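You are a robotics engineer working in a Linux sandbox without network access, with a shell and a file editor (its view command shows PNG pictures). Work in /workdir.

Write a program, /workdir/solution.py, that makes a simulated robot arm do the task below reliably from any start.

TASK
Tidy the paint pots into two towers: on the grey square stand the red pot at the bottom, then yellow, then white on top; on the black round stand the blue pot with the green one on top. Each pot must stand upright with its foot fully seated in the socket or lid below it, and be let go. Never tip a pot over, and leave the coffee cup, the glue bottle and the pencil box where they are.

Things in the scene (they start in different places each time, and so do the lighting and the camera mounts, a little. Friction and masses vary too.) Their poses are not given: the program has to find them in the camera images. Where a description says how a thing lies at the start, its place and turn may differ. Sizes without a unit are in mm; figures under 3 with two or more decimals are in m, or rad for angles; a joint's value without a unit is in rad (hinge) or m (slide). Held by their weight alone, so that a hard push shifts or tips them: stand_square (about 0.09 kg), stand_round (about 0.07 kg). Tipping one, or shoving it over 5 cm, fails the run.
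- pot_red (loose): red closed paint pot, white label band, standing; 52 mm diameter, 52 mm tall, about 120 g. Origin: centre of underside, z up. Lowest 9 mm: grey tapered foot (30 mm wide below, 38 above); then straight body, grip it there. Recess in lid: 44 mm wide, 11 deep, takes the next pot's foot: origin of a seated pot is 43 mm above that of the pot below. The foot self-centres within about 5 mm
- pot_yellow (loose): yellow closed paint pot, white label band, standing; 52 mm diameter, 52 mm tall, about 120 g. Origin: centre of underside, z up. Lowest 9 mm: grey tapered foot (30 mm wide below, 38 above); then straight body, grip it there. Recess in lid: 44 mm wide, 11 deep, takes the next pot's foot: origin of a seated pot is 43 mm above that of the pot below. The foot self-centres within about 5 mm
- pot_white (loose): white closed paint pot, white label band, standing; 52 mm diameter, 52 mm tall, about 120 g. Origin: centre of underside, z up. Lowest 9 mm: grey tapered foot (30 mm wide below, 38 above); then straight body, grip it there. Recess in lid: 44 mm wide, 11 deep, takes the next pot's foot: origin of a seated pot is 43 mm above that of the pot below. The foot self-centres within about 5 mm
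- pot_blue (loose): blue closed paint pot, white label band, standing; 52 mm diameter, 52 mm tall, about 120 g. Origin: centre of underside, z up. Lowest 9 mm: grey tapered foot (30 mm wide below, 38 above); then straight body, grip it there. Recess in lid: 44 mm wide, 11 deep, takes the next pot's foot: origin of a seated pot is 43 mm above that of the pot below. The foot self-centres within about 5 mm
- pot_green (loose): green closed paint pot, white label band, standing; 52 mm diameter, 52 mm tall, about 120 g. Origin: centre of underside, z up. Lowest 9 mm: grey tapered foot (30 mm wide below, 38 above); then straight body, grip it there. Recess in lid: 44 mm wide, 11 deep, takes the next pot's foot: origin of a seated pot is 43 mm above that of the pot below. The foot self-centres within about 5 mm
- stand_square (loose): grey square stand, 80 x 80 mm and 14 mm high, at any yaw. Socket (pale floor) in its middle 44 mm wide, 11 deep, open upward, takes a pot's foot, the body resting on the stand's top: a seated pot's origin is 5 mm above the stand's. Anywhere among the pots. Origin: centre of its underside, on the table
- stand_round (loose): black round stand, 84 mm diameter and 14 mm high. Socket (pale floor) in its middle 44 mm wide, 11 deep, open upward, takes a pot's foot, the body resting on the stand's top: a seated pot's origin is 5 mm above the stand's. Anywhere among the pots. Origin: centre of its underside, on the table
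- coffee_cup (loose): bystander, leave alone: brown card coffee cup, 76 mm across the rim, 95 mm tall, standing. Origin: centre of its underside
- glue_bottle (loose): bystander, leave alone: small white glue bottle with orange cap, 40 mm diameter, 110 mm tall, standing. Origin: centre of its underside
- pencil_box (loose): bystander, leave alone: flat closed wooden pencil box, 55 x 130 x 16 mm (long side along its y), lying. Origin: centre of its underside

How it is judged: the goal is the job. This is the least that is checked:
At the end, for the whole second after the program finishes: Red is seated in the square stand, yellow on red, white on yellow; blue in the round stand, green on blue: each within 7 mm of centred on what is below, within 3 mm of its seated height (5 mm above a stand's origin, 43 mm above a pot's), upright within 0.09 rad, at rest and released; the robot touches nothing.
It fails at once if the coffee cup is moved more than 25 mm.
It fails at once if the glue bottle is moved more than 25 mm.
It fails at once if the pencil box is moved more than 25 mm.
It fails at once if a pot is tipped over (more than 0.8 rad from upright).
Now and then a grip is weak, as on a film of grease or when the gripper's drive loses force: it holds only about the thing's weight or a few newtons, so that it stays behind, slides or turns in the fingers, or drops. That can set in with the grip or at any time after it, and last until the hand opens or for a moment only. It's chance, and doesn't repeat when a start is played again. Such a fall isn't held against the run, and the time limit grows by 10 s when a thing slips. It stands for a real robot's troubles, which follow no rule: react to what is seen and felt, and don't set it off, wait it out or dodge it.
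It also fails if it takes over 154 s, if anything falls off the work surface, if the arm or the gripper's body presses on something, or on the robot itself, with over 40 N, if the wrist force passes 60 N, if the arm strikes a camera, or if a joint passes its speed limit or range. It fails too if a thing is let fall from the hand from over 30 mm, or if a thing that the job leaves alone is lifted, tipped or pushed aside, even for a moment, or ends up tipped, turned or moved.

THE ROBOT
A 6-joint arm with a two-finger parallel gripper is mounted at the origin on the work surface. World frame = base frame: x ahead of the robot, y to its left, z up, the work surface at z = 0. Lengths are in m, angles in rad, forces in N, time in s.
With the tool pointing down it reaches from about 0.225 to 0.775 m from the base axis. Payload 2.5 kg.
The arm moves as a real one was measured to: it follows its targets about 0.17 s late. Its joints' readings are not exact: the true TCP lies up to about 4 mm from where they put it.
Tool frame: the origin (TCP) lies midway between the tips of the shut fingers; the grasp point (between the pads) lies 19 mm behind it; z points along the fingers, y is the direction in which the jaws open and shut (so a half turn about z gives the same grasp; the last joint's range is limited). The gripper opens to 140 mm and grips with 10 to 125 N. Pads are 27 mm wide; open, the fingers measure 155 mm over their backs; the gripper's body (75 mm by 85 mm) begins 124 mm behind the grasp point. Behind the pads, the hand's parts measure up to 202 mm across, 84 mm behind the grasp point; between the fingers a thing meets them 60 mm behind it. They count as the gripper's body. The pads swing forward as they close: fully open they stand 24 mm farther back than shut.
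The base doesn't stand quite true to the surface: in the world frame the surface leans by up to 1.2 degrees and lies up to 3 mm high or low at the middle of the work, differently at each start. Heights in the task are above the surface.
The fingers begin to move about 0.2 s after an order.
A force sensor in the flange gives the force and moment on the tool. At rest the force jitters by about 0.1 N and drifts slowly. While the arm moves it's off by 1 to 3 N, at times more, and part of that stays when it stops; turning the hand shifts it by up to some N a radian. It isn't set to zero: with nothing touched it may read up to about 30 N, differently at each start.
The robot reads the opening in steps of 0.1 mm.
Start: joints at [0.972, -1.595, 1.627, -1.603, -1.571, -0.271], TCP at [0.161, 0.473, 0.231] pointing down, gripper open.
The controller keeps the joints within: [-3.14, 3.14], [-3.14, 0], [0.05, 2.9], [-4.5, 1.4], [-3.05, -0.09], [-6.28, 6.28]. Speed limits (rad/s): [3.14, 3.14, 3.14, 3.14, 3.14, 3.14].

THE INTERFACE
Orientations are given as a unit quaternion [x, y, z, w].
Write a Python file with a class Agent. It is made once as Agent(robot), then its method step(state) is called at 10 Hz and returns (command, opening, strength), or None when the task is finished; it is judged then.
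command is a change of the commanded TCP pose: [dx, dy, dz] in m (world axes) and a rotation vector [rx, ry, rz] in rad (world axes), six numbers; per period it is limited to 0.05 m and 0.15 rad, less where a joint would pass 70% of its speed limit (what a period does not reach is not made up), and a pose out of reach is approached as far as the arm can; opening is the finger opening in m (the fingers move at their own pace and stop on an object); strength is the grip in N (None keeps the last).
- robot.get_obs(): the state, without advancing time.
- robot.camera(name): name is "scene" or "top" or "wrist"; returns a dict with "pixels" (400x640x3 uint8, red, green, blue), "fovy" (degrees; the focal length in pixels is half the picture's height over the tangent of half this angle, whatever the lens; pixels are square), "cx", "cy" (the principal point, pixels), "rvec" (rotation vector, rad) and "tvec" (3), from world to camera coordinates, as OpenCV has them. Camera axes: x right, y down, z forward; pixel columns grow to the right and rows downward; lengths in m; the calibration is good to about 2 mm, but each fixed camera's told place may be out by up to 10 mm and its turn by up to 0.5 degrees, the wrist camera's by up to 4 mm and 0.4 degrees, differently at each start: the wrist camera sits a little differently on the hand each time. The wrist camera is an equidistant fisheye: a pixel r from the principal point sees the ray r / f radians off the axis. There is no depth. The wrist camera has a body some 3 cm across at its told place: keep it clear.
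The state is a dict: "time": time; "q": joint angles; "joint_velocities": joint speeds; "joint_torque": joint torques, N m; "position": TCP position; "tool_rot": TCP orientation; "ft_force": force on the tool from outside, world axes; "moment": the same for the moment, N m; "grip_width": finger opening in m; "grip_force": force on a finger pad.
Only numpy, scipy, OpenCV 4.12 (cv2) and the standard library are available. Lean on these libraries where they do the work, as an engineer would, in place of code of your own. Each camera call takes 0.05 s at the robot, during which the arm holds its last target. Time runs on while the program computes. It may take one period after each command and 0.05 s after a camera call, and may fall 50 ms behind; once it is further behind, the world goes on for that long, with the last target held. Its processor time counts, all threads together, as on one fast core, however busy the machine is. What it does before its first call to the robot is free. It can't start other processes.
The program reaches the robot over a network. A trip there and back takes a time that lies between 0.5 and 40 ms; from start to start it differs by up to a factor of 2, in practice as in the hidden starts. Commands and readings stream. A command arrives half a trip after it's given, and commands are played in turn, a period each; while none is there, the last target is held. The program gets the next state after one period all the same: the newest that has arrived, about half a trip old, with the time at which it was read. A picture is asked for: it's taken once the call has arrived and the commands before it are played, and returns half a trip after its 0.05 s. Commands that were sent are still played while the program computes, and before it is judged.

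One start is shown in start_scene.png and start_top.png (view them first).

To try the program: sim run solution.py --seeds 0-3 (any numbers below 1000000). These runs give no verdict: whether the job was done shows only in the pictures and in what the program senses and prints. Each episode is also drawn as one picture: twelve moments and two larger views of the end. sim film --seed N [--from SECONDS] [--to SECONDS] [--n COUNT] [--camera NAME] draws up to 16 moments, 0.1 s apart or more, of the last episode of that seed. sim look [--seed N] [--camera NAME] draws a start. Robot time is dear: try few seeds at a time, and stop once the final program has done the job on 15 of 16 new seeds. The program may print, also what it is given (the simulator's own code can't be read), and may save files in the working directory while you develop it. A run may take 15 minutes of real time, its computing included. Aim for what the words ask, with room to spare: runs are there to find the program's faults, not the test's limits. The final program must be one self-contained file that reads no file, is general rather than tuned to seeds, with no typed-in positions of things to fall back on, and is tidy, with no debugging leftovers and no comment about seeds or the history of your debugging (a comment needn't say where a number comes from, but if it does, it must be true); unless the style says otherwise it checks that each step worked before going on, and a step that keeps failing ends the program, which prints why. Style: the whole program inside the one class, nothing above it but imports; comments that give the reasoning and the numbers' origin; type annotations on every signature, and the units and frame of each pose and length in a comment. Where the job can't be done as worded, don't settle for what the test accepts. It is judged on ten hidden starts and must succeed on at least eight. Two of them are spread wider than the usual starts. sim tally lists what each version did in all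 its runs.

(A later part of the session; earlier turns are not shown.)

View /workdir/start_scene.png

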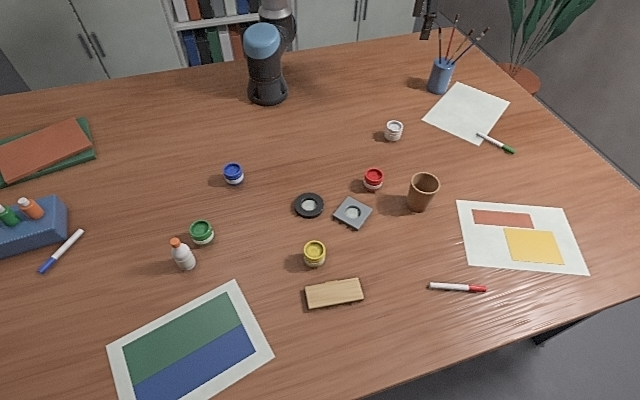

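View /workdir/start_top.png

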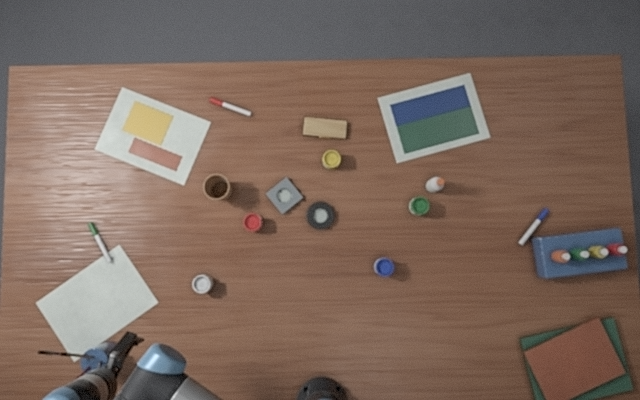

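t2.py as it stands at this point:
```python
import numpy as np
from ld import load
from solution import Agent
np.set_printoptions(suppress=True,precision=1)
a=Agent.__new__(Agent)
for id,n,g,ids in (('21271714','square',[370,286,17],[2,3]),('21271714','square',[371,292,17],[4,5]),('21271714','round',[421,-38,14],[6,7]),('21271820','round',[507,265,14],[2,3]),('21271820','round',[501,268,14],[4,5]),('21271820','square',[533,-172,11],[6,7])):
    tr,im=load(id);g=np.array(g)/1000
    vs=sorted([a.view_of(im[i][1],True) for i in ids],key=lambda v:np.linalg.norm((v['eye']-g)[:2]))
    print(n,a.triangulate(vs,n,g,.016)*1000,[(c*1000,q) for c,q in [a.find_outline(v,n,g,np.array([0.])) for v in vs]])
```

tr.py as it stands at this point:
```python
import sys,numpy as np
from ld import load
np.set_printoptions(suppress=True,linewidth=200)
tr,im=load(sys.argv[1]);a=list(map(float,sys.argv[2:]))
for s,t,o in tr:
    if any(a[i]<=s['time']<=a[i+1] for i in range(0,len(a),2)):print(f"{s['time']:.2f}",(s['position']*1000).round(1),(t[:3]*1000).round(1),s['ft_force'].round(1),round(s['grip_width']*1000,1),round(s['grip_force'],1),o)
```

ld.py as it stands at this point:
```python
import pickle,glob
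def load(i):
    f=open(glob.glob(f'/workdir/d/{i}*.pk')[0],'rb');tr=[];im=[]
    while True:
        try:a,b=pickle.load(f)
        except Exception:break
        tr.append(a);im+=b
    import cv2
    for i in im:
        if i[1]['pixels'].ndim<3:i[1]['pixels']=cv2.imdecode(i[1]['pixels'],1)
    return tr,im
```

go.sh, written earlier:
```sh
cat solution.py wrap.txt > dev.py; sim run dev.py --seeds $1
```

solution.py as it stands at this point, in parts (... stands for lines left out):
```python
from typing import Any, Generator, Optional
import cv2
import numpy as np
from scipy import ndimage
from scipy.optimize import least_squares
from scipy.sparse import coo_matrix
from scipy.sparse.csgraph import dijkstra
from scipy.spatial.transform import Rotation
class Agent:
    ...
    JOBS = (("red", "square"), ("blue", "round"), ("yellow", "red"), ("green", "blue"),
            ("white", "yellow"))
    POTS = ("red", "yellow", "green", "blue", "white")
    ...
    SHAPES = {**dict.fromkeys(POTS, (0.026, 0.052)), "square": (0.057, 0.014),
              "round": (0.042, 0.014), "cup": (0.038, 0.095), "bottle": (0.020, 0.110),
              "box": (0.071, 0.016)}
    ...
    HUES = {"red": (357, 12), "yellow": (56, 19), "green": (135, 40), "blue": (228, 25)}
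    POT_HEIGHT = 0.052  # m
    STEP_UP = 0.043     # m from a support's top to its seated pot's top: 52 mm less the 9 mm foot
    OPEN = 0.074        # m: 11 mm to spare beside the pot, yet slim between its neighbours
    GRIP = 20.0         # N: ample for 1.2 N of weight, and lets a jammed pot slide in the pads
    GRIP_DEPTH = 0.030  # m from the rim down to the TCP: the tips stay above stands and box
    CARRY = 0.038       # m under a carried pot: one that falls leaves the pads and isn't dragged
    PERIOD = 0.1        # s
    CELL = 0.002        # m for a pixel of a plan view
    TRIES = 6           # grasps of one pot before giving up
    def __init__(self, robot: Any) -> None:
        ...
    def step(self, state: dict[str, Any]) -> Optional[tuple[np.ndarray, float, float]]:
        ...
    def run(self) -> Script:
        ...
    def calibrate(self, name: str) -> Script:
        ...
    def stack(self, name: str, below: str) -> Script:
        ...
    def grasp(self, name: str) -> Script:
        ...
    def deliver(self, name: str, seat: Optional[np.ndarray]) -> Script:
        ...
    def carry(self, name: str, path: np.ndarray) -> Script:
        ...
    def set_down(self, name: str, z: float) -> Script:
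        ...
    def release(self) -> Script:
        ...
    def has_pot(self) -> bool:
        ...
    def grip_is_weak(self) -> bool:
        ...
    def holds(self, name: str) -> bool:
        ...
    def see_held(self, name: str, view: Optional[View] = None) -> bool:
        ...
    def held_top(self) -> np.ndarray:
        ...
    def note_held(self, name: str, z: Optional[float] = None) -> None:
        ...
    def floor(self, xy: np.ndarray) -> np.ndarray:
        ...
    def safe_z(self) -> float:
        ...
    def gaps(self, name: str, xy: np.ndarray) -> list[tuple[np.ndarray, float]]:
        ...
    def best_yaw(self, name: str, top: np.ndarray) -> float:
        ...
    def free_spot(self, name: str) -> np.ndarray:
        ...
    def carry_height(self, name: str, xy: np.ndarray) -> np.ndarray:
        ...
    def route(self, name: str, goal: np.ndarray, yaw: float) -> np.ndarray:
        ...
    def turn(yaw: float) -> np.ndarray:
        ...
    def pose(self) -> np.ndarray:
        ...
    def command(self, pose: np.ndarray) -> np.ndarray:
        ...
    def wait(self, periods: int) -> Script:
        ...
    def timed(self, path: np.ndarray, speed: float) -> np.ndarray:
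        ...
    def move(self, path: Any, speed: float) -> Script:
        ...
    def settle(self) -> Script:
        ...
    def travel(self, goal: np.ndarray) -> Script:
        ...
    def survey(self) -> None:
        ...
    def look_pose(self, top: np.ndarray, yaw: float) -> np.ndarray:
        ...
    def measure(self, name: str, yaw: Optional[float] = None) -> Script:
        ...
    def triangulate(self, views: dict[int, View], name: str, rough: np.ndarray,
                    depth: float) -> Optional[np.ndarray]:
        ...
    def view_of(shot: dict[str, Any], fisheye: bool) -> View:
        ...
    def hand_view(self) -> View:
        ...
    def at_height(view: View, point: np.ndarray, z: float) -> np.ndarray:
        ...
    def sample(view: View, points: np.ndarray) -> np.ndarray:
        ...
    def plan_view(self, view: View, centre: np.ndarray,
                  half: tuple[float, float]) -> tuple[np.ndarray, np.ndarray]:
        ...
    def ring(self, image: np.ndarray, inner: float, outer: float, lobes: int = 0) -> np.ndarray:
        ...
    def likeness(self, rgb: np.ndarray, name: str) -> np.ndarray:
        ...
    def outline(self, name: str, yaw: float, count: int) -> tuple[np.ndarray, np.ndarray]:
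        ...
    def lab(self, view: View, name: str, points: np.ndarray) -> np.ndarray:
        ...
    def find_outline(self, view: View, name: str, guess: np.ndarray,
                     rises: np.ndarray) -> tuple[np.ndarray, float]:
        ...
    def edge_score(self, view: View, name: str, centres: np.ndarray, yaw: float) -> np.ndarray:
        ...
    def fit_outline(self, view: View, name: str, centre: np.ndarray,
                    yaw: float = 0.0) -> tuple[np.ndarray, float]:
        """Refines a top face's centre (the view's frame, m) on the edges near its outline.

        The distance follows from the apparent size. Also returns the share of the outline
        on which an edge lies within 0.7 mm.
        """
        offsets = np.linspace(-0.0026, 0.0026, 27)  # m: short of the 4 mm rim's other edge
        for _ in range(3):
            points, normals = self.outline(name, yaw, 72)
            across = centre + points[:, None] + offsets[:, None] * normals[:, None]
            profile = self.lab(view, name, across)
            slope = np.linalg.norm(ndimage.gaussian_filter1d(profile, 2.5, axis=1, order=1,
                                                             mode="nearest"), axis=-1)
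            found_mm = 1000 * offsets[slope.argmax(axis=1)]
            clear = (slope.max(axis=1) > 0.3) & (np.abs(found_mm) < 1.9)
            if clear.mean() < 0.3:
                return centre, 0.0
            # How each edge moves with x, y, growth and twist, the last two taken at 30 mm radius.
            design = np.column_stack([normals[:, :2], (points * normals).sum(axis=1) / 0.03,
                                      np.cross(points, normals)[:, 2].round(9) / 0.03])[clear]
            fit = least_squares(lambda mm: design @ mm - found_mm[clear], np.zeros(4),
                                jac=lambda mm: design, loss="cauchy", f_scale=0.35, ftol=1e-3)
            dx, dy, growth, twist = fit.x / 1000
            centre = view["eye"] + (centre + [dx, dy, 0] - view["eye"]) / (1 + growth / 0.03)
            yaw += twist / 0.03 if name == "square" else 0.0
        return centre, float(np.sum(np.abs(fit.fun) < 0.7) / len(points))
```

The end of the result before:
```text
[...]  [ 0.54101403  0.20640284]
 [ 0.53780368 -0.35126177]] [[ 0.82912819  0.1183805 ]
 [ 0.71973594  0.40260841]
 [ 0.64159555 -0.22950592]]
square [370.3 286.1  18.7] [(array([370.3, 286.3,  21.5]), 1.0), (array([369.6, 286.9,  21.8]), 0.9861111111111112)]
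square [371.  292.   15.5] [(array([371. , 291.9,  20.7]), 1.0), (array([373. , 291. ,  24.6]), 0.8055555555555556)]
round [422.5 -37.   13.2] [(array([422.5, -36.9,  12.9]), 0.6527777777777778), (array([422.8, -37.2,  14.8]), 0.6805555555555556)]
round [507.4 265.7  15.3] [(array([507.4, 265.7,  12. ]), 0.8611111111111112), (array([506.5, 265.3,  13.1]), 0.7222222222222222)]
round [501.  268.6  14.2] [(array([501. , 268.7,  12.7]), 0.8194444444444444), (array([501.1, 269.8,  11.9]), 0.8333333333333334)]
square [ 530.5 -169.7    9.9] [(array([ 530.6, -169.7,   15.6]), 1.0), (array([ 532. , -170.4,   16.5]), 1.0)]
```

```bash
cd /workdir; sed -i 's/slope.max(axis=1) > 0.3/slope.max(axis=1) > 0.2/' solution.py; python3 t2.py | cut -c1-200; rm d/*.txt; sh go.sh 3-6; for f in d/*.txt; do echo $f; grep -v -e held -e down $f; done
```

```text
square [370.3 286.1  18.7] [(array([370.3, 286.3,  21.5]), 1.0), (array([369.6, 286.9,  21.8]), 0.9861111111111112)]
square [371.  292.   15.5] [(array([371. , 291.9,  20.7]), 1.0), (array([373. , 291. ,  24.6]), 0.8055555555555556)]
round [422.5 -37.   13.2] [(array([422.5, -36.9,  12.9]), 0.6527777777777778), (array([422.8, -37.2,  14.8]), 0.6805555555555556)]
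round [507.4 265.7  15.3] [(array([507.4, 265.7,  12. ]), 0.8611111111111112), (array([506.5, 265.3,  13.1]), 0.7222222222222222)]
round [501.  268.6  14.2] [(array([501. , 268.7,  12.7]), 0.8194444444444444), (array([501.1, 269.8,  11.9]), 0.8333333333333334)]
square [ 530.5 -169.7    9.9] [(array([ 530.6, -169.7,   15.6]), 1.0), (array([ 532. , -170.4,   16.5]), 1.0)]
seed 3: ran (129.41 s, 0.41 s of it while the program computed)
  peaks (forces smoothed over 0.04 s; joint_speed as a share of its limit): {'wrist_N': 17.98, 'joint_speed': 0.37}
  printed:
    id 21601038_19079
    The red pot slips as it is lifted; putting it back.
    The red pot is not seated yet; trying again.
    The yellow pot slips as it is lifted; putting it back.
    The yellow pot is not seated yet; trying again.
    The yellow pot slips on the way.
    The yellow pot is not seated yet; trying again.
    The yellow pot slips on the way.
    The yellow pot is not seated yet; trying again.
    The yellow pot slips as it is lifted; putting it back.
    The yellow pot is not seated yet; trying again.
    The yellow pot slips on the way.
    The yellow pot is not seated yet; trying again.
    Done: every pot was seen seated.
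seed 4: ran (84.68 s, 0.31 s of it while the program computed)
  peaks (forces smoothed over 0.04 s; joint_speed as a share of its limit): {'wrist_N': 17.49, 'joint_speed': 0.37}
  printed:
    id 21601333_19082
    The white pot slips as it is lifted; putting it back.
    The white pot is not seated yet; trying again.
    Done: every pot was seen seated.
seed 5: ran (94.34 s, 0.34 s of it while the program computed)
  peaks (forces smoothed over 0.04 s; joint_speed as a share of its limit): {'wrist_N': 18.56, 'joint_speed': 0.55}
  printed:
    id 21600824_19083
    The red pot slips on the way.
    The red pot is not seated yet; trying again.
    The white pot slips as it is lifted; putting it back.
    The white pot is not seated yet; trying again.
    Done: every pot was seen seated.
seed 6: ran (77.91 s, 0.33 s of it while the program computed)
  peaks (forces smoothed over 0.04 s; joint_speed as a share of its limit): {'wrist_N': 14.49, 'joint_speed': 0.36}
  printed:
    id 21600988_19084
    Done: every pot was seen seated.
seed 3 drawn, picture: /workdir/pics/film_9_3.png
seed 4 drawn, picture: /workdir/pics/film_9_4.png
seed 5 drawn, picture: /workdir/pics/film_9_5.png
seed 6 drawn, picture: /workdir/pics/film_9_6.png
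4 run
d/21600824_19083.txt
3.2 [3] tri square [457.2 213.6  14.7] [(20.2, 1.0), (20.9, 0.97)]  shift [0. 0.]
7.1 [5] tri square [455.5 207.3  14.4] [(18.8, 1.0), (20.4, 1.0)]  shift [0. 0.]
9.5 [7] tri round [537.7  37.5   8.9] [(9.1, 0.74), (8.9, 0.69)]  shift [-2.7  2.2]
11.4 [9] tri red [630.2 117.4  51.4] [(46.6, 0.95), (48.2, 0.74)]  shift [-2.7  2.2]
15.1 [14] carry red False 20.0 [593. 137.  56.]
17.2 [18] touch red False gap 11.0 F [-0.2 -8.2 16.4]
19.6 [20] tri red [569.1 150.9  52.7] [(47.5, 0.93), (48.5, 0.76)]  shift [-2.7  2.2]
21.6 [22] tri square [455.  211.1  14.1] [(19.1, 1.0), (21.0, 0.96)]  shift [-2.7  2.2]
27.0 [30] carry red True 20.0 [456. 210.  60.]
29.2 [34] touch red True gap 2.2 F [ 0.8 -7.6 12. ]
31.6 [36] tri red [454.8 211.   57.7] [(51.9, 0.91), (52.9, 0.7)] OFF [-0.2 -0.1  0.6] shift [-2.7  2.2]
34.4 [38] tri blue [ 517.7 -149.1   47.1] [(45.3, 0.79), (45.6, 0.65)]  shift [-2.7  2.2]
39.8 [48] carry blue True 20.0 [540.  37.  57.]
41.9 [52] touch blue True gap 3.8 F [ 3.  -7.   1.2]
44.4 [54] tri blue [537.8  37.   55.8] [(53.1, 0.88), (53.3, 0.64)] OFF [ 0.1 -0.5  3.9] shift [-2.7  2.2]
46.1 [56] tri yellow [476.5 -49.5  49. ] [(43.9, 0.99), (45.5, 0.75)]  shift [-2.7  2.2]
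52.4 [69] carry yellow True 20.0 [454. 210.  93.]
54.5 [72] touch yellow True gap 1.1 F [-0.5 -7.6 15. ]
56.6 [74] tri yellow [454.9 210.6 101.1] [(96.3, 1.0), (98.1, 0.76)] OFF [ 0.1 -0.3  0.4] shift [-2.7  2.2]
59.6 [76] tri green [ 684.6 -195.    46.7] [(43.3, 0.96), (44.2, 0.75)]  shift [-2.7  2.2]
65.3 [88] carry green True 20.0 [539.  36.  91.]
67.5 [91] touch green True gap -0.1 F [ 1.1 -6.3 10.9]
69.6 [93] tri green [538.3  36.5  98.2] [(95.7, 0.93), (95.8, 0.68)] OFF [ 0.4 -0.4 -0.6] shift [-2.7  2.2]
72.2 [95] tri white [486.4 307.4  54.5] [(52.4, 0.96), (53.0, 0.88)]  shift [-2.7  2.2]
76.7 [98] touch white True gap -4.0 F [ 2.4 -7.  -0.6]
79.0 [100] tri white [487.  307.9  55.4] [(51.8, 0.99), (52.3, 0.91)]  shift [-2.7  2.2]
80.9 [102] tri yellow [454.8 210.6 100.9] [(96.3, 0.99), (97.9, 0.78)] OFF [-0.  -0.4  0.2] shift [-2.7  2.2]
86.4 [111] carry white True 20.0 [455. 211. 136.]
88.6 [114] touch white True gap 0.5 F [-0.4 -7.2 15.5]
90.8 [116] tri white [455.  210.2 144.7] [(139.7, 0.97), (141.0, 0.85)] OFF [ 0.2 -0.3  0.7] shift [-2.7  2.2]
93.0 [118] tri green [538.3  36.7  98.7] [(95.8, 0.98), (95.9, 0.65)] OFF [ 0.5 -0.3 -0.1] shift [-2.7  2.2]
d/21600988_19084.txt
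3.5 [3] tri square [631.2 253.   18.3] [(24.9, 0.99), (25.9, 0.94)]  shift [0. 0.]
7.4 [5] tri square [628.1 253.4  20. ] [(24.6, 0.99), (26.7, 1.0)]  shift [0. 0.]
9.9 [7] tri round [458.5  46.6  18.1] [(17.4, 0.81), (16.3, 0.69)]  shift [0.8 1.5]
11.9 [9] tri red [397.1 148.5  58.9] [(53.4, 0.94), (55.7, 0.84)]  shift [0.8 1.5]
17.7 [20] carry red True 20.1 [628. 253.  69.]
20.2 [24] touch red True gap -0.1 F [-4.6  2.4 11.5]
22.6 [26] tri red [629.4 254.2  62.2] [(55.6, 0.92), (59.3, 0.8)] OFF [-0.4  0.4  0.1] shift [0.8 1.5]
25.4 [28] tri blue [ 653.3 -150.3   55.1] [(54.7, 0.9), (55.9, 0.9)]  shift [0.8 1.5]
30.8 [40] carry blue True 20.0 [459.  46.  65.]
33.0 [44] touch blue True gap 1.7 F [-5.3  3.4 13.5]
35.5 [46] tri blue [458.5  47.2  63.2] [(61.3, 0.94), (63.0, 0.86)] OFF [-0.   0.5  2.1] shift [0.8 1.5]
38.1 [48] tri yellow [ 399.6 -255.1   58.7] [(53.8, 0.99), (54.8, 1.0)]  shift [0.8 1.5]
45.3 [67] carry yellow True 20.1 [629. 253.  97.]
47.4 [70] touch yellow True gap 0.8 F [-5.1  1.4 10.4]
49.6 [72] tri yellow [629.1 254.3 105.8] [(101.0, 0.99), (102.9, 1.0)] OFF [-0.3  0.2  0.6] shift [0.8 1.5]
51.6 [74] tri green [490.7 272.1  58.9] [(55.8, 0.97), (57.2, 0.99)]  shift [0.8 1.5]
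57.3 [85] carry green True 20.0 [458.  49.  98.]
59.5 [88] touch green True gap -0.2 F [-6.4  3.5 14.7]
61.8 [90] tri green [458.3  47.6 106.4] [(104.2, 0.99), (105.3, 0.97)] OFF [-0.2  0.4  0.2] shift [0.8 1.5]
64.0 [92] tri white [621.7 -33.5  56.6] [(53.4, 1.0), (54.4, 0.99)]  shift [0.8 1.5]
69.7 [105] carry white True 20.1 [629. 254. 141.]
71.9 [108] touch white True gap 0.2 F [-5.3  1.5 12.6]
74.0 [110] tri white [628.9 254.6 148.6] [(145.1, 0.94), (146.8, 0.99)] OFF [-0.2  0.2 -0.2] shift [0.8 1.5]
76.5 [112] tri green [458.3  47.8 106.5] [(104.8, 0.96), (104.6, 0.99)] OFF [-0.2  0.6  0.3] shift [0.8 1.5]
d/21601038_19079.txt
4.0 [3] tri round [608.2  75.9  10.6] [(9.9, 0.68), (11.9, 0.72)]  shift [0. 0.]
7.8 [5] tri round [607.7  76.7  13. ] [(8.0, 0.76), (8.2, 0.72)]  shift [0. 0.]
10.0 [7] tri square [ 593.7 -122.1   11.9] [(16.8, 1.0), (18.4, 0.99)]  shift [0.5 0.2]
12.5 [9] tri red [ 360.2 -325.    43.6] [(40.1, 0.98), (40.1, 0.92)]  shift [0.5 0.2]
16.6 [12] touch red True gap -4.0 F [ 1.6 -1.8  0.4]
19.1 [14] tri red [ 359.7 -322.9   44.2] [(39.8, 0.97), (40.0, 0.93)]  shift [0.5 0.2]
25.3 [27] carry red True 20.0 [ 592. -122.   57.]
27.8 [31] touch red True gap 0.0 F [-2.8 -0.8 16.5]
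30.3 [33] tri red [ 593.4 -121.7   54.8] [(49.3, 0.89), (49.5, 0.89)] OFF [-0.3  0.4 -0.1] shift [0.5 0.2]
32.5 [35] tri blue [479.5 106.9  49.4] [(46.1, 0.84), (47.5, 0.93)]  shift [0.5 0.2]
37.6 [43] carry blue True 20.0 [606.  78.  58.]
39.8 [47] touch blue True gap 3.3 F [-1.4 -2.1 10.9]
42.2 [49] tri blue [607.4  77.   57. ] [(54.8, 0.88), (55.4, 0.91)] OFF [-0.7  0.7  2.3] shift [0.5 0.2]
44.5 [51] tri yellow [527.3 357.9  53.3] [(48.1, 0.99), (48.0, 0.99)]  shift [0.5 0.2]
49.9 [55] touch yellow True gap -4.0 F [ 2.4 -2.3 -0.7]
52.3 [57] tri yellow [527.  357.9  52.5] [(47.7, 0.99), (48.6, 0.99)]  shift [0.5 0.2]
56.4 [61] carry yellow False 20.0 [519. 350.  54.]
59.0 [65] touch yellow True gap 0.6 F [-1.1 -2.9 10.9]
61.5 [67] tri yellow [502.8 335.6  52.1] [(47.7, 0.97), (48.1, 1.0)]  shift [0.5 0.2]
66.5 [75] carry yellow False 20.0 [478. 196.  59.]
69.4 [79] touch yellow True gap -4.0 F [ 2.7 -2.5 -0.9]
71.8 [81] tri yellow [489.4 170.3  50. ] [(45.0, 1.0), (46.3, 1.0)]  shift [0.5 0.2]
77.1 [85] touch yellow True gap -4.0 F [ 2.4 -1.8 -0.6]
79.5 [87] tri yellow [489.8 170.7  50.3] [(45.5, 0.97), (46.4, 0.99)]  shift [0.5 0.2]
84.3 [94] carry yellow False 20.0 [504.  58.  58.]
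87.3 [98] touch yellow True gap -4.0 F [ 2.4 -1.6 -0.4]
89.7 [100] tri yellow [514.6  33.1  49.3] [(44.4, 0.99), (46.0, 0.99)]  shift [0.5 0.2]
95.3 [110] carry yellow True 20.0 [ 593. -120.   90.]
97.4 [113] touch yellow True gap 1.2 F [-1.2 -1.2 10.2]
99.6 [115] tri yellow [ 593.1 -121.3   98.5] [(94.2, 0.99), (94.5, 0.99)] OFF [-0.3  0.4  0.7] shift [0.5 0.2]
101.5 [117] tri green [491.6 -63.2  48.2] [(45.0, 0.98), (46.0, 0.98)]  shift [0.5 0.2]
107.2 [127] carry green True 20.0 [606.  77.  92.]
109.5 [130] touch green True gap -0.9 F [-1.6 -2.  11.9]
111.7 [132] tri green [607.1  77.  100.5] [(98.1, 0.96), (97.9, 0.98)] OFF [-0.3  0.   0.5] shift [0.5 0.2]
114.3 [134] tri white [553.6 251.2  51.7] [(48.1, 0.99), (47.8, 0.91)]  shift [0.5 0.2]
121.5 [150] carry white True 20.0 [ 592. -120.  133.]
123.7 [153] touch white True gap -0.1 F [-0.4  0.5  9.9]
125.8 [155] tri white [ 593.3 -120.7  142.3] [(137.3, 0.96), (138.2, 0.83)] OFF [0.2 0.5 0.8] shift [0.5 0.2]
128.1 [157] tri green [607.4  77.6 100.3] [(98.2, 0.97), (97.4, 0.79)] OFF [-0.   0.6  0.3] shift [0.5 0.2]
d/21601333_19082.txt
4.0 [3] tri square [619.1 -26.9  13.4] [(18.2, 1.0), (21.4, 0.9)]  shift [0. 0.]
7.9 [5] tri square [618.3 -27.3  13.6] [(17.8, 1.0), (19.3, 1.0)]  shift [0. 0.]
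10.1 [7] tri round [ 539.4 -206.4   14.9] [(11.0, 0.75), (8.7, 0.89)]  shift [-0.3  0.4]
13.0 [9] tri red [428.6 198.6  53.2] [(49.0, 0.92), (49.1, 0.92)]  shift [-0.3  0.4]
19.1 [21] carry red True 20.0 [617. -25.  60.]
21.4 [25] touch red True gap 1.8 F [-7.3  4.4  9.8]
23.9 [27] tri red [618.7 -25.8  56. ] [(49.3, 0.92), (52.0, 0.83)] OFF [ 0.1  1.1 -0.5] shift [-0.3  0.4]
26.1 [29] tri blue [461.4 -32.4  53.1] [(50.0, 0.87), (50.4, 0.92)]  shift [-0.3  0.4]
31.0 [39] carry blue True 20.0 [ 538. -205.   80.]
33.7 [44] touch blue True gap 0.2 F [-7.4  5.  14.6]
36.2 [46] tri blue [ 539.7 -205.3   57.6] [(55.4, 0.97), (56.6, 0.89)] OFF [ 0.3  1.1 -0.3] shift [-0.3  0.4]
38.6 [48] tri yellow [707.6  54.8  50.9] [(45.5, 1.0), (47.3, 1.0)]  shift [-0.3  0.4]
43.7 [56] carry yellow True 20.0 [619. -24.  91.]
45.8 [59] touch yellow True gap 1.2 F [-8.   4.  12.6]
48.1 [61] tri yellow [618.8 -25.1  99.5] [(94.2, 0.96), (96.2, 0.98)] OFF [0.1 0.6 0.5] shift [-0.3  0.4]
49.9 [63] tri green [584.1 117.6  51.7] [(47.9, 0.96), (49.4, 1.0)]  shift [-0.3  0.4]
56.6 [77] carry green True 20.0 [ 538. -203.   93.]
58.7 [80] touch green True gap 0.7 F [-3.7  3.5  0.4]
60.9 [82] tri green [ 539.9 -204.4  100.7] [(98.8, 0.93), (98.2, 0.97)] OFF [0.1 0.8 0.1] shift [-0.3  0.4]
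63.5 [84] tri white [546.2 192.3  52.8] [(49.0, 0.99), (49.3, 0.99)]  shift [-0.3  0.4]
68.2 [87] touch white True gap -4.0 F [-3.3  3.5 -0.9]
70.7 [89] tri white [546.7 192.6  52.5] [(48.7, 0.96), (49.4, 0.99)]  shift [-0.3  0.4]
76.8 [101] carry white True 20.1 [617. -24. 134.]
79.0 [104] touch white True gap -0.1 F [-8.3  4.2 12.8]
81.1 [106] tri white [618.7 -24.4 142.8] [(138.4, 0.89), (139.4, 0.99)] OFF [-0.2  0.8  0.3] shift [-0.3  0.4]
83.3 [108] tri green [ 539.9 -204.2  100.5] [(98.5, 0.97), (98.4, 0.95)] OFF [ 0.2  1.1 -0.2] shift [-0.3  0.4]
```

```bash
cd /workdir; awk '$1>13 && $1<17.5' d/21600824*.txt; awk '$1>73 && $1<77' d/21600824*.txt; echo; awk '($1>13 && $1<17)||($1>45&&$1<90)' d/21601038*.txt | grep -v tri; echo;  awk '$1>64 && $1<69' d/21601333*.txt; python3 tr.py 21600824 14 17.6 | cut -c1-120
```

View /workdir/pics/film_9_3.png

```text
13.7 [10] held red True [-3.2  0.9 14.5] 0.41 50.8 20.2
14.3 [11] held red True [ 3.8  0.8 32.6] 0.44 50.8 20.0
14.6 [12] held red True [ 2.8  0.6 29.9] 0.44 50.8 20.0
14.8 [13] held red True [ 2.6  0.6 29.7] 0.41 50.8 20.0
15.1 [14] held red True [ 7.1  0.6 38.1] 0.48 50.8 20.0
15.1 [14] carry red False 20.0 [593. 137.  56.]
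15.1 [14] down red
15.1 [15] held red True [ 8.4  0.7 41.1] 0.45 50.8 20.0
15.4 [16] held red True [ 7.8  0.5 39.6] 0.47 50.8 20.0
15.7 [17] held red True [ 4.3  0.6 32.8] 0.44 50.8 20.0
16.1 [18] held red True [ 8.   0.6 40. ] 0.44 50.8 20.0
17.2 [18] touch red False gap 11.0 F [-0.2 -8.2 16.4]
74.7 [96] held white True [-0.9  0.9 27.6] 0.86 50.9 19.9
75.4 [96] down white
75.4 [97] held white True [ 0.6  0.8 18.6] 0.92 51.5 4.2
75.8 [98] held white True [ 0.7  0.8 18.1] 0.94 51.5 4.2
76.7 [98] touch white True gap -4.0 F [ 2.4 -7.  -0.6]

14.8 [10] held red True [ 2.9 -2.3 28.6] 0.5 51.5 19.5
15.5 [10] down red
15.5 [11] held red True [-2.6  0.  17.2] 0.84 51.6 3.3
15.9 [12] held red True [-2.6 -0.  16.6] 0.8 51.5 3.3
16.6 [12] touch red True gap -4.0 F [ 1.6 -1.8  0.4]
47.3 [52] held yellow True [ 5.4 -1.7 30.4] 0.5 51.4 20.2
47.9 [53] held yellow True [ 3.2 -0.6 24.2] 0.45 51.4 20.0
47.9 [53] down yellow
47.9 [54] held yellow True [ 3.1 -0.6 24. ] 0.48 51.4 20.0
48.4 [55] held yellow True [ 3.6 -0.6 24.9] 0.46 51.4 20.0
49.9 [55] touch yellow True gap -4.0 F [ 2.4 -2.3 -0.7]
55.2 [58] held yellow True [ 5.6 -1.8 31.4] 0.45 51.4 20.2
55.8 [59] held yellow True [ 5.8 -1.3 30.4] 0.51 51.4 20.0
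56.1 [60] held yellow True [ 6.  -1.3 30.8] 0.5 51.4 20.0
56.4 [61] held yellow True [ 3.6 -0.4 25. ] 0.47 51.4 20.0
56.4 [61] carry yellow False 20.0 [519. 350.  54.]
56.4 [61] down yellow
56.4 [62] held yellow True [ 4.5 -0.7 26.9] 0.5 51.4 20.0
56.7 [63] held yellow True [ 4.8 -0.8 27.7] 0.48 51.4 20.0
56.9 [64] held yellow True [ 3.5 -0.3 24.8] 0.44 51.4 20.0
57.4 [65] held yellow True [ 5.8 -1.3 30.5] 0.51 51.4 20.0
59.0 [65] touch yellow True gap 0.6 F [-1.1 -2.9 10.9]
64.3 [68] held yellow True [ 6.3 -1.4 31.9] 0.47 51.4 20.1
65.0 [69] held yellow True [ 5.4 -1.4 29.4] 0.51 51.4 20.0
65.2 [70] held yellow True [ 5.5 -1.3 29.7] 0.49 51.4 20.0
65.5 [71] held yellow True [ 5.1 -1.2 28.8] 0.51 51.4 20.0
65.7 [72] held yellow True [ 5.3 -1.2 29.3] 0.51 51.4 20.0
66.0 [73] held yellow True [ 5.2 -1.2 29.3] 0.53 51.4 20.0
66.2 [74] held yellow True [ 5.  -1.4 28.8] 0.5 51.4 20.0
66.5 [75] held yellow True [-1.3  0.3 24.4] 0.83 51.4 20.0
66.5 [75] carry yellow False 20.0 [478. 196.  59.]
66.5 [75] down yellow
66.5 [76] held yellow True [-1.4  0.3 24.3] 0.84 51.4 20.0
66.8 [77] held yellow True [-1.3  0.3 24.4] 0.85 51.4 20.0
67.1 [78] held yellow True [-1.   0.4 25.1] 0.81 51.4 20.0
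67.5 [79] held yellow True [-1.4  0.3 24.3] 0.83 51.4 20.0
69.4 [79] touch yellow True gap -4.0 F [ 2.7 -2.5 -0.9]
74.7 [82] held yellow True [ 5.7 -1.7 31.5] 0.5 51.5 19.7
75.3 [83] held yellow True [ 2.9 -0.6 24.1] 0.44 51.4 20.0
75.3 [83] down yellow
75.3 [84] held yellow True [ 2.7 -0.5 23.6] 0.45 51.4 20.0
75.8 [85] held yellow True [ 2.2 -0.4 22.5] 0.46 51.4 20.0
77.1 [85] touch yellow True gap -4.0 F [ 2.4 -1.8 -0.6]
82.4 [88] held yellow True [ 5.7 -1.7 31.5] 0.5 51.5 19.7
83.0 [89] held yellow True [ 4.9 -1.7 29.5] 0.51 51.4 20.0
83.3 [90] held yellow True [ 4.7 -1.7 29.2] 0.5 51.4 20.0
83.5 [91] held yellow True [ 4.7 -1.7 29.3] 0.5 51.4 20.0
83.8 [92] held yellow True [ 4.3 -1.7 28.6] 0.5 51.4 20.0
84.0 [93] held yellow True [ 4.8 -1.6 29.2] 0.51 51.4 20.0
84.3 [94] held yellow True [-1.3  0.2 24.5] 0.84 51.4 20.0
84.3 [94] carry yellow False 20.0 [504.  58.  58.]
84.3 [94] down yellow
84.3 [95] held yellow True [-1.2  0.2 24.7] 0.83 51.4 20.0
84.6 [96] held yellow True [-1.5  0.2 24.3] 0.82 51.4 20.0
84.9 [97] held yellow True [-1.5  0.2 24.2] 0.83 51.4 20.0
85.3 [98] held yellow True [-1.4  0.2 24.4] 0.81 51.4 20.0
87.3 [98] touch yellow True gap -4.0 F [ 2.4 -1.6 -0.4]

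66.4 [85] held white True [-0.1  0.4 27.1] 0.87 50.8 19.9
67.0 [85] down white
67.0 [86] held white True [ 1.   0.4 18.7] 0.83 51.1 8.2
67.5 [87] held white True [ 0.8  0.4 17.8] 0.83 51.1 8.2
68.2 [87] touch white True gap -4.0 F [-3.3  3.5 -0.9]
14.03 [630.1 117.4  25.5] [630.2 117.4  33.4] [ 3.5 -7.7 -2.7] 50.8 20.0 0.0
14.13 [630.2 117.4  29. ] [630.2 117.4  33.4] [ 3.2 -7.  -2.9] 50.8 20.0 0.0
14.23 [630.2 117.4  31.7] [630.2 117.4  33.4] [ 4.2 -7.  -2.3] 50.8 20.0 0.0
14.33 [630.2 117.4  32.8] [630.6 117.5  39.6] [ 4.  -7.2 -2.7] 50.8 20.0 0.0
14.48 [630.1 117.4  33.7] [626.6 119.7  47.2] [ 3.8 -7.5 -3.8] 50.8 20.0 0.0
14.58 [629.9 117.6  37.2] [617.  124.6  54.9] [ 4.1 -7.5 -3.3] 50.8 20.0 0.0
14.74 [626.7 119.5  45.5] [601.5 132.3  56.3] [ 4.5 -7.4 -3. ] 50.8 20.0 0.0
14.84 [620.2 122.8  50.8] [585.  141.1  56.4] [ 4.9 -8.1 -1.8] 50.8 20.0 0.0
14.99 [605.1 130.7  55.2] [568.8 150.3  56.6] [ 4.8 -7.5 -2. ] 50.8 20.0 0.0
15.09 [592.6 137.3  56.1] [568.8 150.3  49.6] [ 3.9 -6.5 -2.9] 50.8 20.0 0.0
15.30 [571.9 148.8  56.1] [568.8 150.3  42.6] [ 3.1 -7.7 -2.1] 50.8 20.0 0.0
15.40 [569.8 149.9  52.2] [568.8 150.3  35.6] [ 4.  -7.8 -2.4] 50.8 20.0 0.0
15.56 [568.9 150.3  44.1] [568.8 150.3  28.6] [ 3.3 -7.3 -2. ] 50.8 20.0 0.0
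15.66 [568.9 150.3  38.7] [568.8 150.3  28.6] [ 4.  -8.1 -2.1] 50.8 20.0 0.0
15.81 [568.6 150.3  30.9] [568.8 150.3  28.6] [ 3.6 -7.1 -2.5] 50.8 20.0 0.0
15.91 [568.6 150.3  29.2] [568.8 150.3  28.6] [ 3.  -6.9 -2.2] 50.8 20.0 0.0
16.01 [568.7 150.3  28.7] [568.8 150.3  28.6] [ 3.4 -7.2 -2.2] 50.8 20.0 0.0
16.11 [568.7 150.3  28.5] [568.8 150.3  27.6] [ 3.2 -6.9 -2.1] 50.8 20.0 0.0
16.27 [568.7 150.3  28.4] [568.8 150.3  26.6] [ 3.4 -7.3 -1.9] 50.8 20.0 0.0
16.37 [568.7 150.3  27.9] [568.8 150.3  25.6] [ 3.5 -7.3 -2.1] 50.8 20.0 0.0
16.47 [568.7 150.3  27. ] [568.8 150.3  24.6] [ 4.  -7.6 -1.9] 50.8 20.0 0.0
16.57 [568.7 150.3  26. ] [568.8 150.3  23.6] [ 4.2 -6.9 -2.3] 50.8 20.0 0.0
16.67 [568.7 150.3  25. ] [568.8 150.3  22.6] [ 3.6 -6.9 -1.8] 50.8 20.0 0.0
16.77 [568.7 150.3  24.1] [568.8 150.3  21.6] [ 3.4 -7.9 -0.9] 50.8 20.0 0.0
16.87 [568.7 150.3  23.1] [568.8 150.3  20.6] [ 2.8 -7.9 -1.1] 50.8 20.0 0.0
16.97 [568.7 150.3  22.1] [568.8 150.3  19.6] [ 3.5 -7.4 -0.1] 50.8 20.1 0.0
17.07 [569.3 150.3  21.8] [568.8 150.3  22.1] [-0.1 -8.  13.7] 50.8 21.3 0.0
17.17 [569.6 150.4  21.7] [568.8 150.3  22.1] [-0.2 -8.2 16.4] 50.8 21.6 0.074
17.27 [569.4 150.4  22. ] [568.8 150.3  22.1] [ 4.5 -7.1  2.1] 50.8 20.3 0.074
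17.37 [569.  150.3  22. ] [568.8 150.3  22.1] [ 3.4 -7.4 -0.2] 50.8 20.1 0.074
17.47 [568.8 150.3  22. ] [568.8 150.3  27.9] [ 3.  -7.3 -1.3] 72.4 0.0 0.074
17.57 [568.7 150.3  22.5] [568.8 150.3  39.4] [ 3.1 -7.6 -2.1] 74.0 0.0 0.074
```

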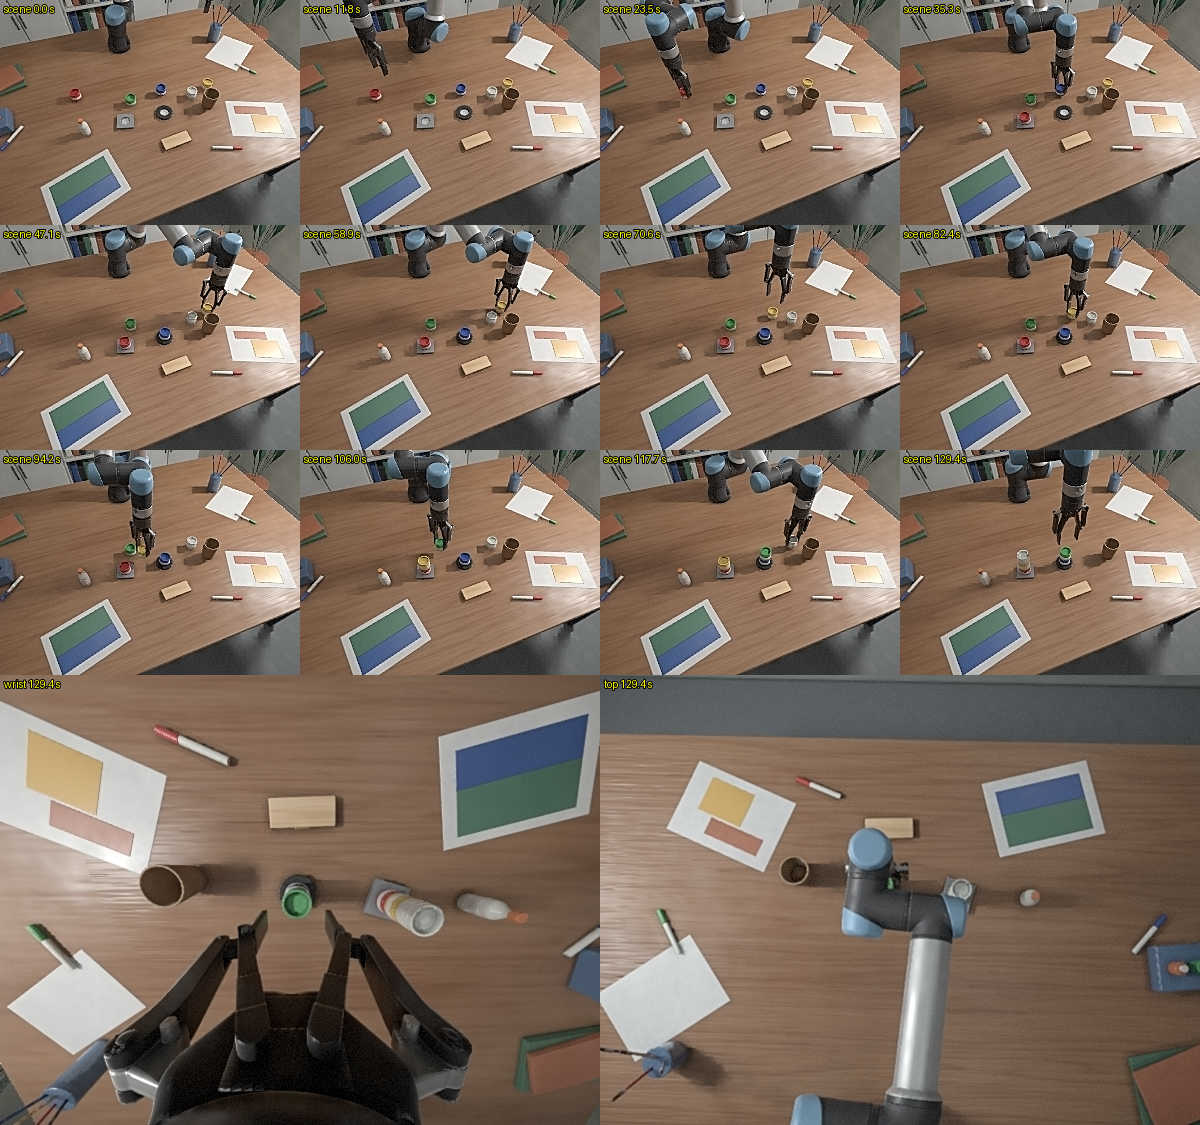

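```bash
cd /workdir; cat > t4.py <<'E'
import numpy as np,re,glob,cv2,sys,pickle,time
from ld import load
from solution import Agent
np.set_printoptions(suppress=True,precision=1,linewidth=200)
def sets():
  for f in sorted(glob.glob('d/*.txt')):
    id=f[2:-4];tr,im=load(id);L=open(f).read().split('\n')
    sh=[l for l in L if 'shift' in l][-1].split('shift')[1].strip(' []').split();sh=np.r_[np.array(sh,float)/1000,0]
    a=Agent.__new__(Agent);v=a.view_of(im[0][1],True);t=im[0][3]
    rot=v['rot']@a.turn(t[3]);eye=a.turn(-t[3])@(v['eye']-t[:3])+sh
    g=[]
    for l in L:
        m=re.match(r'\S+ \[(\d+)\] held (\w+)',l)
        if m:g.append((m[2],{**a.view_of(im[int(m[1])][1],True),'rot':rot,'eye':eye},int(m[1])))
        elif ' tri ' in l and g: yield id,g;g=[]
if __name__=='__main__':
  a=Agent.__new__(Agent);out=[]
  for id,g in sets():
    n=g[0][0];R=[a.find_outline(v,n,np.array([0,0,.03]),np.arange(-.024,.01,.004)) for _,v,_ in g]
    c=np.array([r[0] for r in R])*1000;q=np.array([r[1] for r in R])
    print(id[:8],n,g[0][2],c[0],'range',np.ptp(c,axis=0),'q %.2f %.2f'%(q.min(),q.max()))
    v=g[0][1];x,y=np.mgrid[.04:-.04:240j,.04:-.04:240j];p=np.dstack([x,y,0*x])+R[0][0]
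    i=(a.sample(v,p)[...,::-1]*255).astype(np.uint8).copy()
    for r in(22,26):
        for t in np.arange(0,6.28,.3):cv2.circle(i,(int(120+3*r*np.cos(t)),int(120+3*r*np.sin(t))),1,(255,0,255),-1)
    out.append(i)
  out+=[out[0]*0]*8
  cv2.imwrite('m.png',np.vstack([np.hstack(out[i:i+8]) for i in range(0,len(out)-8,8)]))
E
python3 t4.py
```

View /workdir/m.png

```text
21600824 red 10 [-1.   0.8 26.7] range [ 6.5  0.2 13.3] q 0.38 0.66
21600824 red 23 [-1.7  0.8 25.4] range [0.3 0.1 0.7] q 0.61 0.69
21600824 blue 39 [-2.2  0.8 27.6] range [0.4 0.2 0.8] q 0.56 0.60
21600824 yellow 57 [-1.8  0.9 25.6] range [0.3 0.2 0.5] q 0.59 0.74
21600824 green 77 [-1.5  0.7 26.8] range [0.4 0.3 0.9] q 0.52 0.58
21600824 white 96 [-0.9  0.9 27.6] range [ 0.7  0.1 12. ] q 0.85 0.94
21600824 white 103 [-0.9  0.7 26.8] range [0.1 0.1 0.7] q 0.83 0.89
21600988 red 10 [ 0.2  0.2 29.1] range [0.5 0.2 0.9] q 0.78 0.94
21600988 blue 29 [ 0.3  0.1 29.8] range [0.4 0.1 0.9] q 0.85 0.92
21600988 yellow 49 [-0.6  0.3 28. ] range [0.4 0.3 0.9] q 0.85 0.99
21600988 green 75 [ 0.5  0.1 29.4] range [0.4 0.1 0.7] q 0.85 0.97
21600988 white 93 [-0.   0.1 28.5] range [0.1 0.1 0.3] q 0.92 0.98
21601038 red 10 [ 2.7 -2.4 28.3] range [ 5.8  2.3 12.8] q 0.45 0.85
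21601038 red 15 [-0.7  0.  27.2] range [0.4 0.1 0.9] q 0.76 0.83
21601038 blue 36 [-0.  -0.1 27.7] range [0.4 0.1 0.8] q 0.79 0.87
21601038 yellow 52 [ 5.4 -1.7 30.2] range [0.4 0.2 1. ] q 0.48 0.51
21601038 yellow 58 [ 5.  -1.8 30.1] range [7.2 1.9 6.1] q 0.49 0.88
21601038 yellow 68 [ 5.7 -1.7 31.3] range [7.  2.  5.6] q 0.49 0.85
21601038 yellow 82 [ 5.9 -1.7 32. ] range [6.3 2.1 4.8] q 0.50 0.85
21601038 yellow 88 [ 5.8 -1.7 31.5] range [6.7 2.  5.7] q 0.47 0.85
21601038 yellow 101 [-0.3  0.1 27.4] range [0.4 0.  0.8] q 0.81 0.86
21601038 green 118 [ 0.2 -0.1 28.7] range [0.8 0.1 1.5] q 0.76 0.81
21601038 white 135 [-0.7  0.1 27.2] range [0.3 0.2 0.8] q 0.76 0.81
21601333 red 10 [-0.6  0.2 26.3] range [0.8 0.2 1.4] q 0.74 0.82
21601333 blue 30 [ 0.1  0.3 28.4] range [0.6 0.1 1.2] q 0.78 0.88
21601333 yellow 49 [-0.3  0.3 27.1] range [0.5 0.1 1.1] q 0.85 0.90
21601333 green 64 [ 0.4  0.4 28.7] range [0.9 0.2 2.7] q 0.77 0.84
21601333 white 85 [-0.3  0.4 26.9] range [ 0.1  0.1 12. ] q 0.81 0.86
21601333 white 90 [-0.1  0.5 27.4] range [0.8 0.1 1.6] q 0.81 0.90
```

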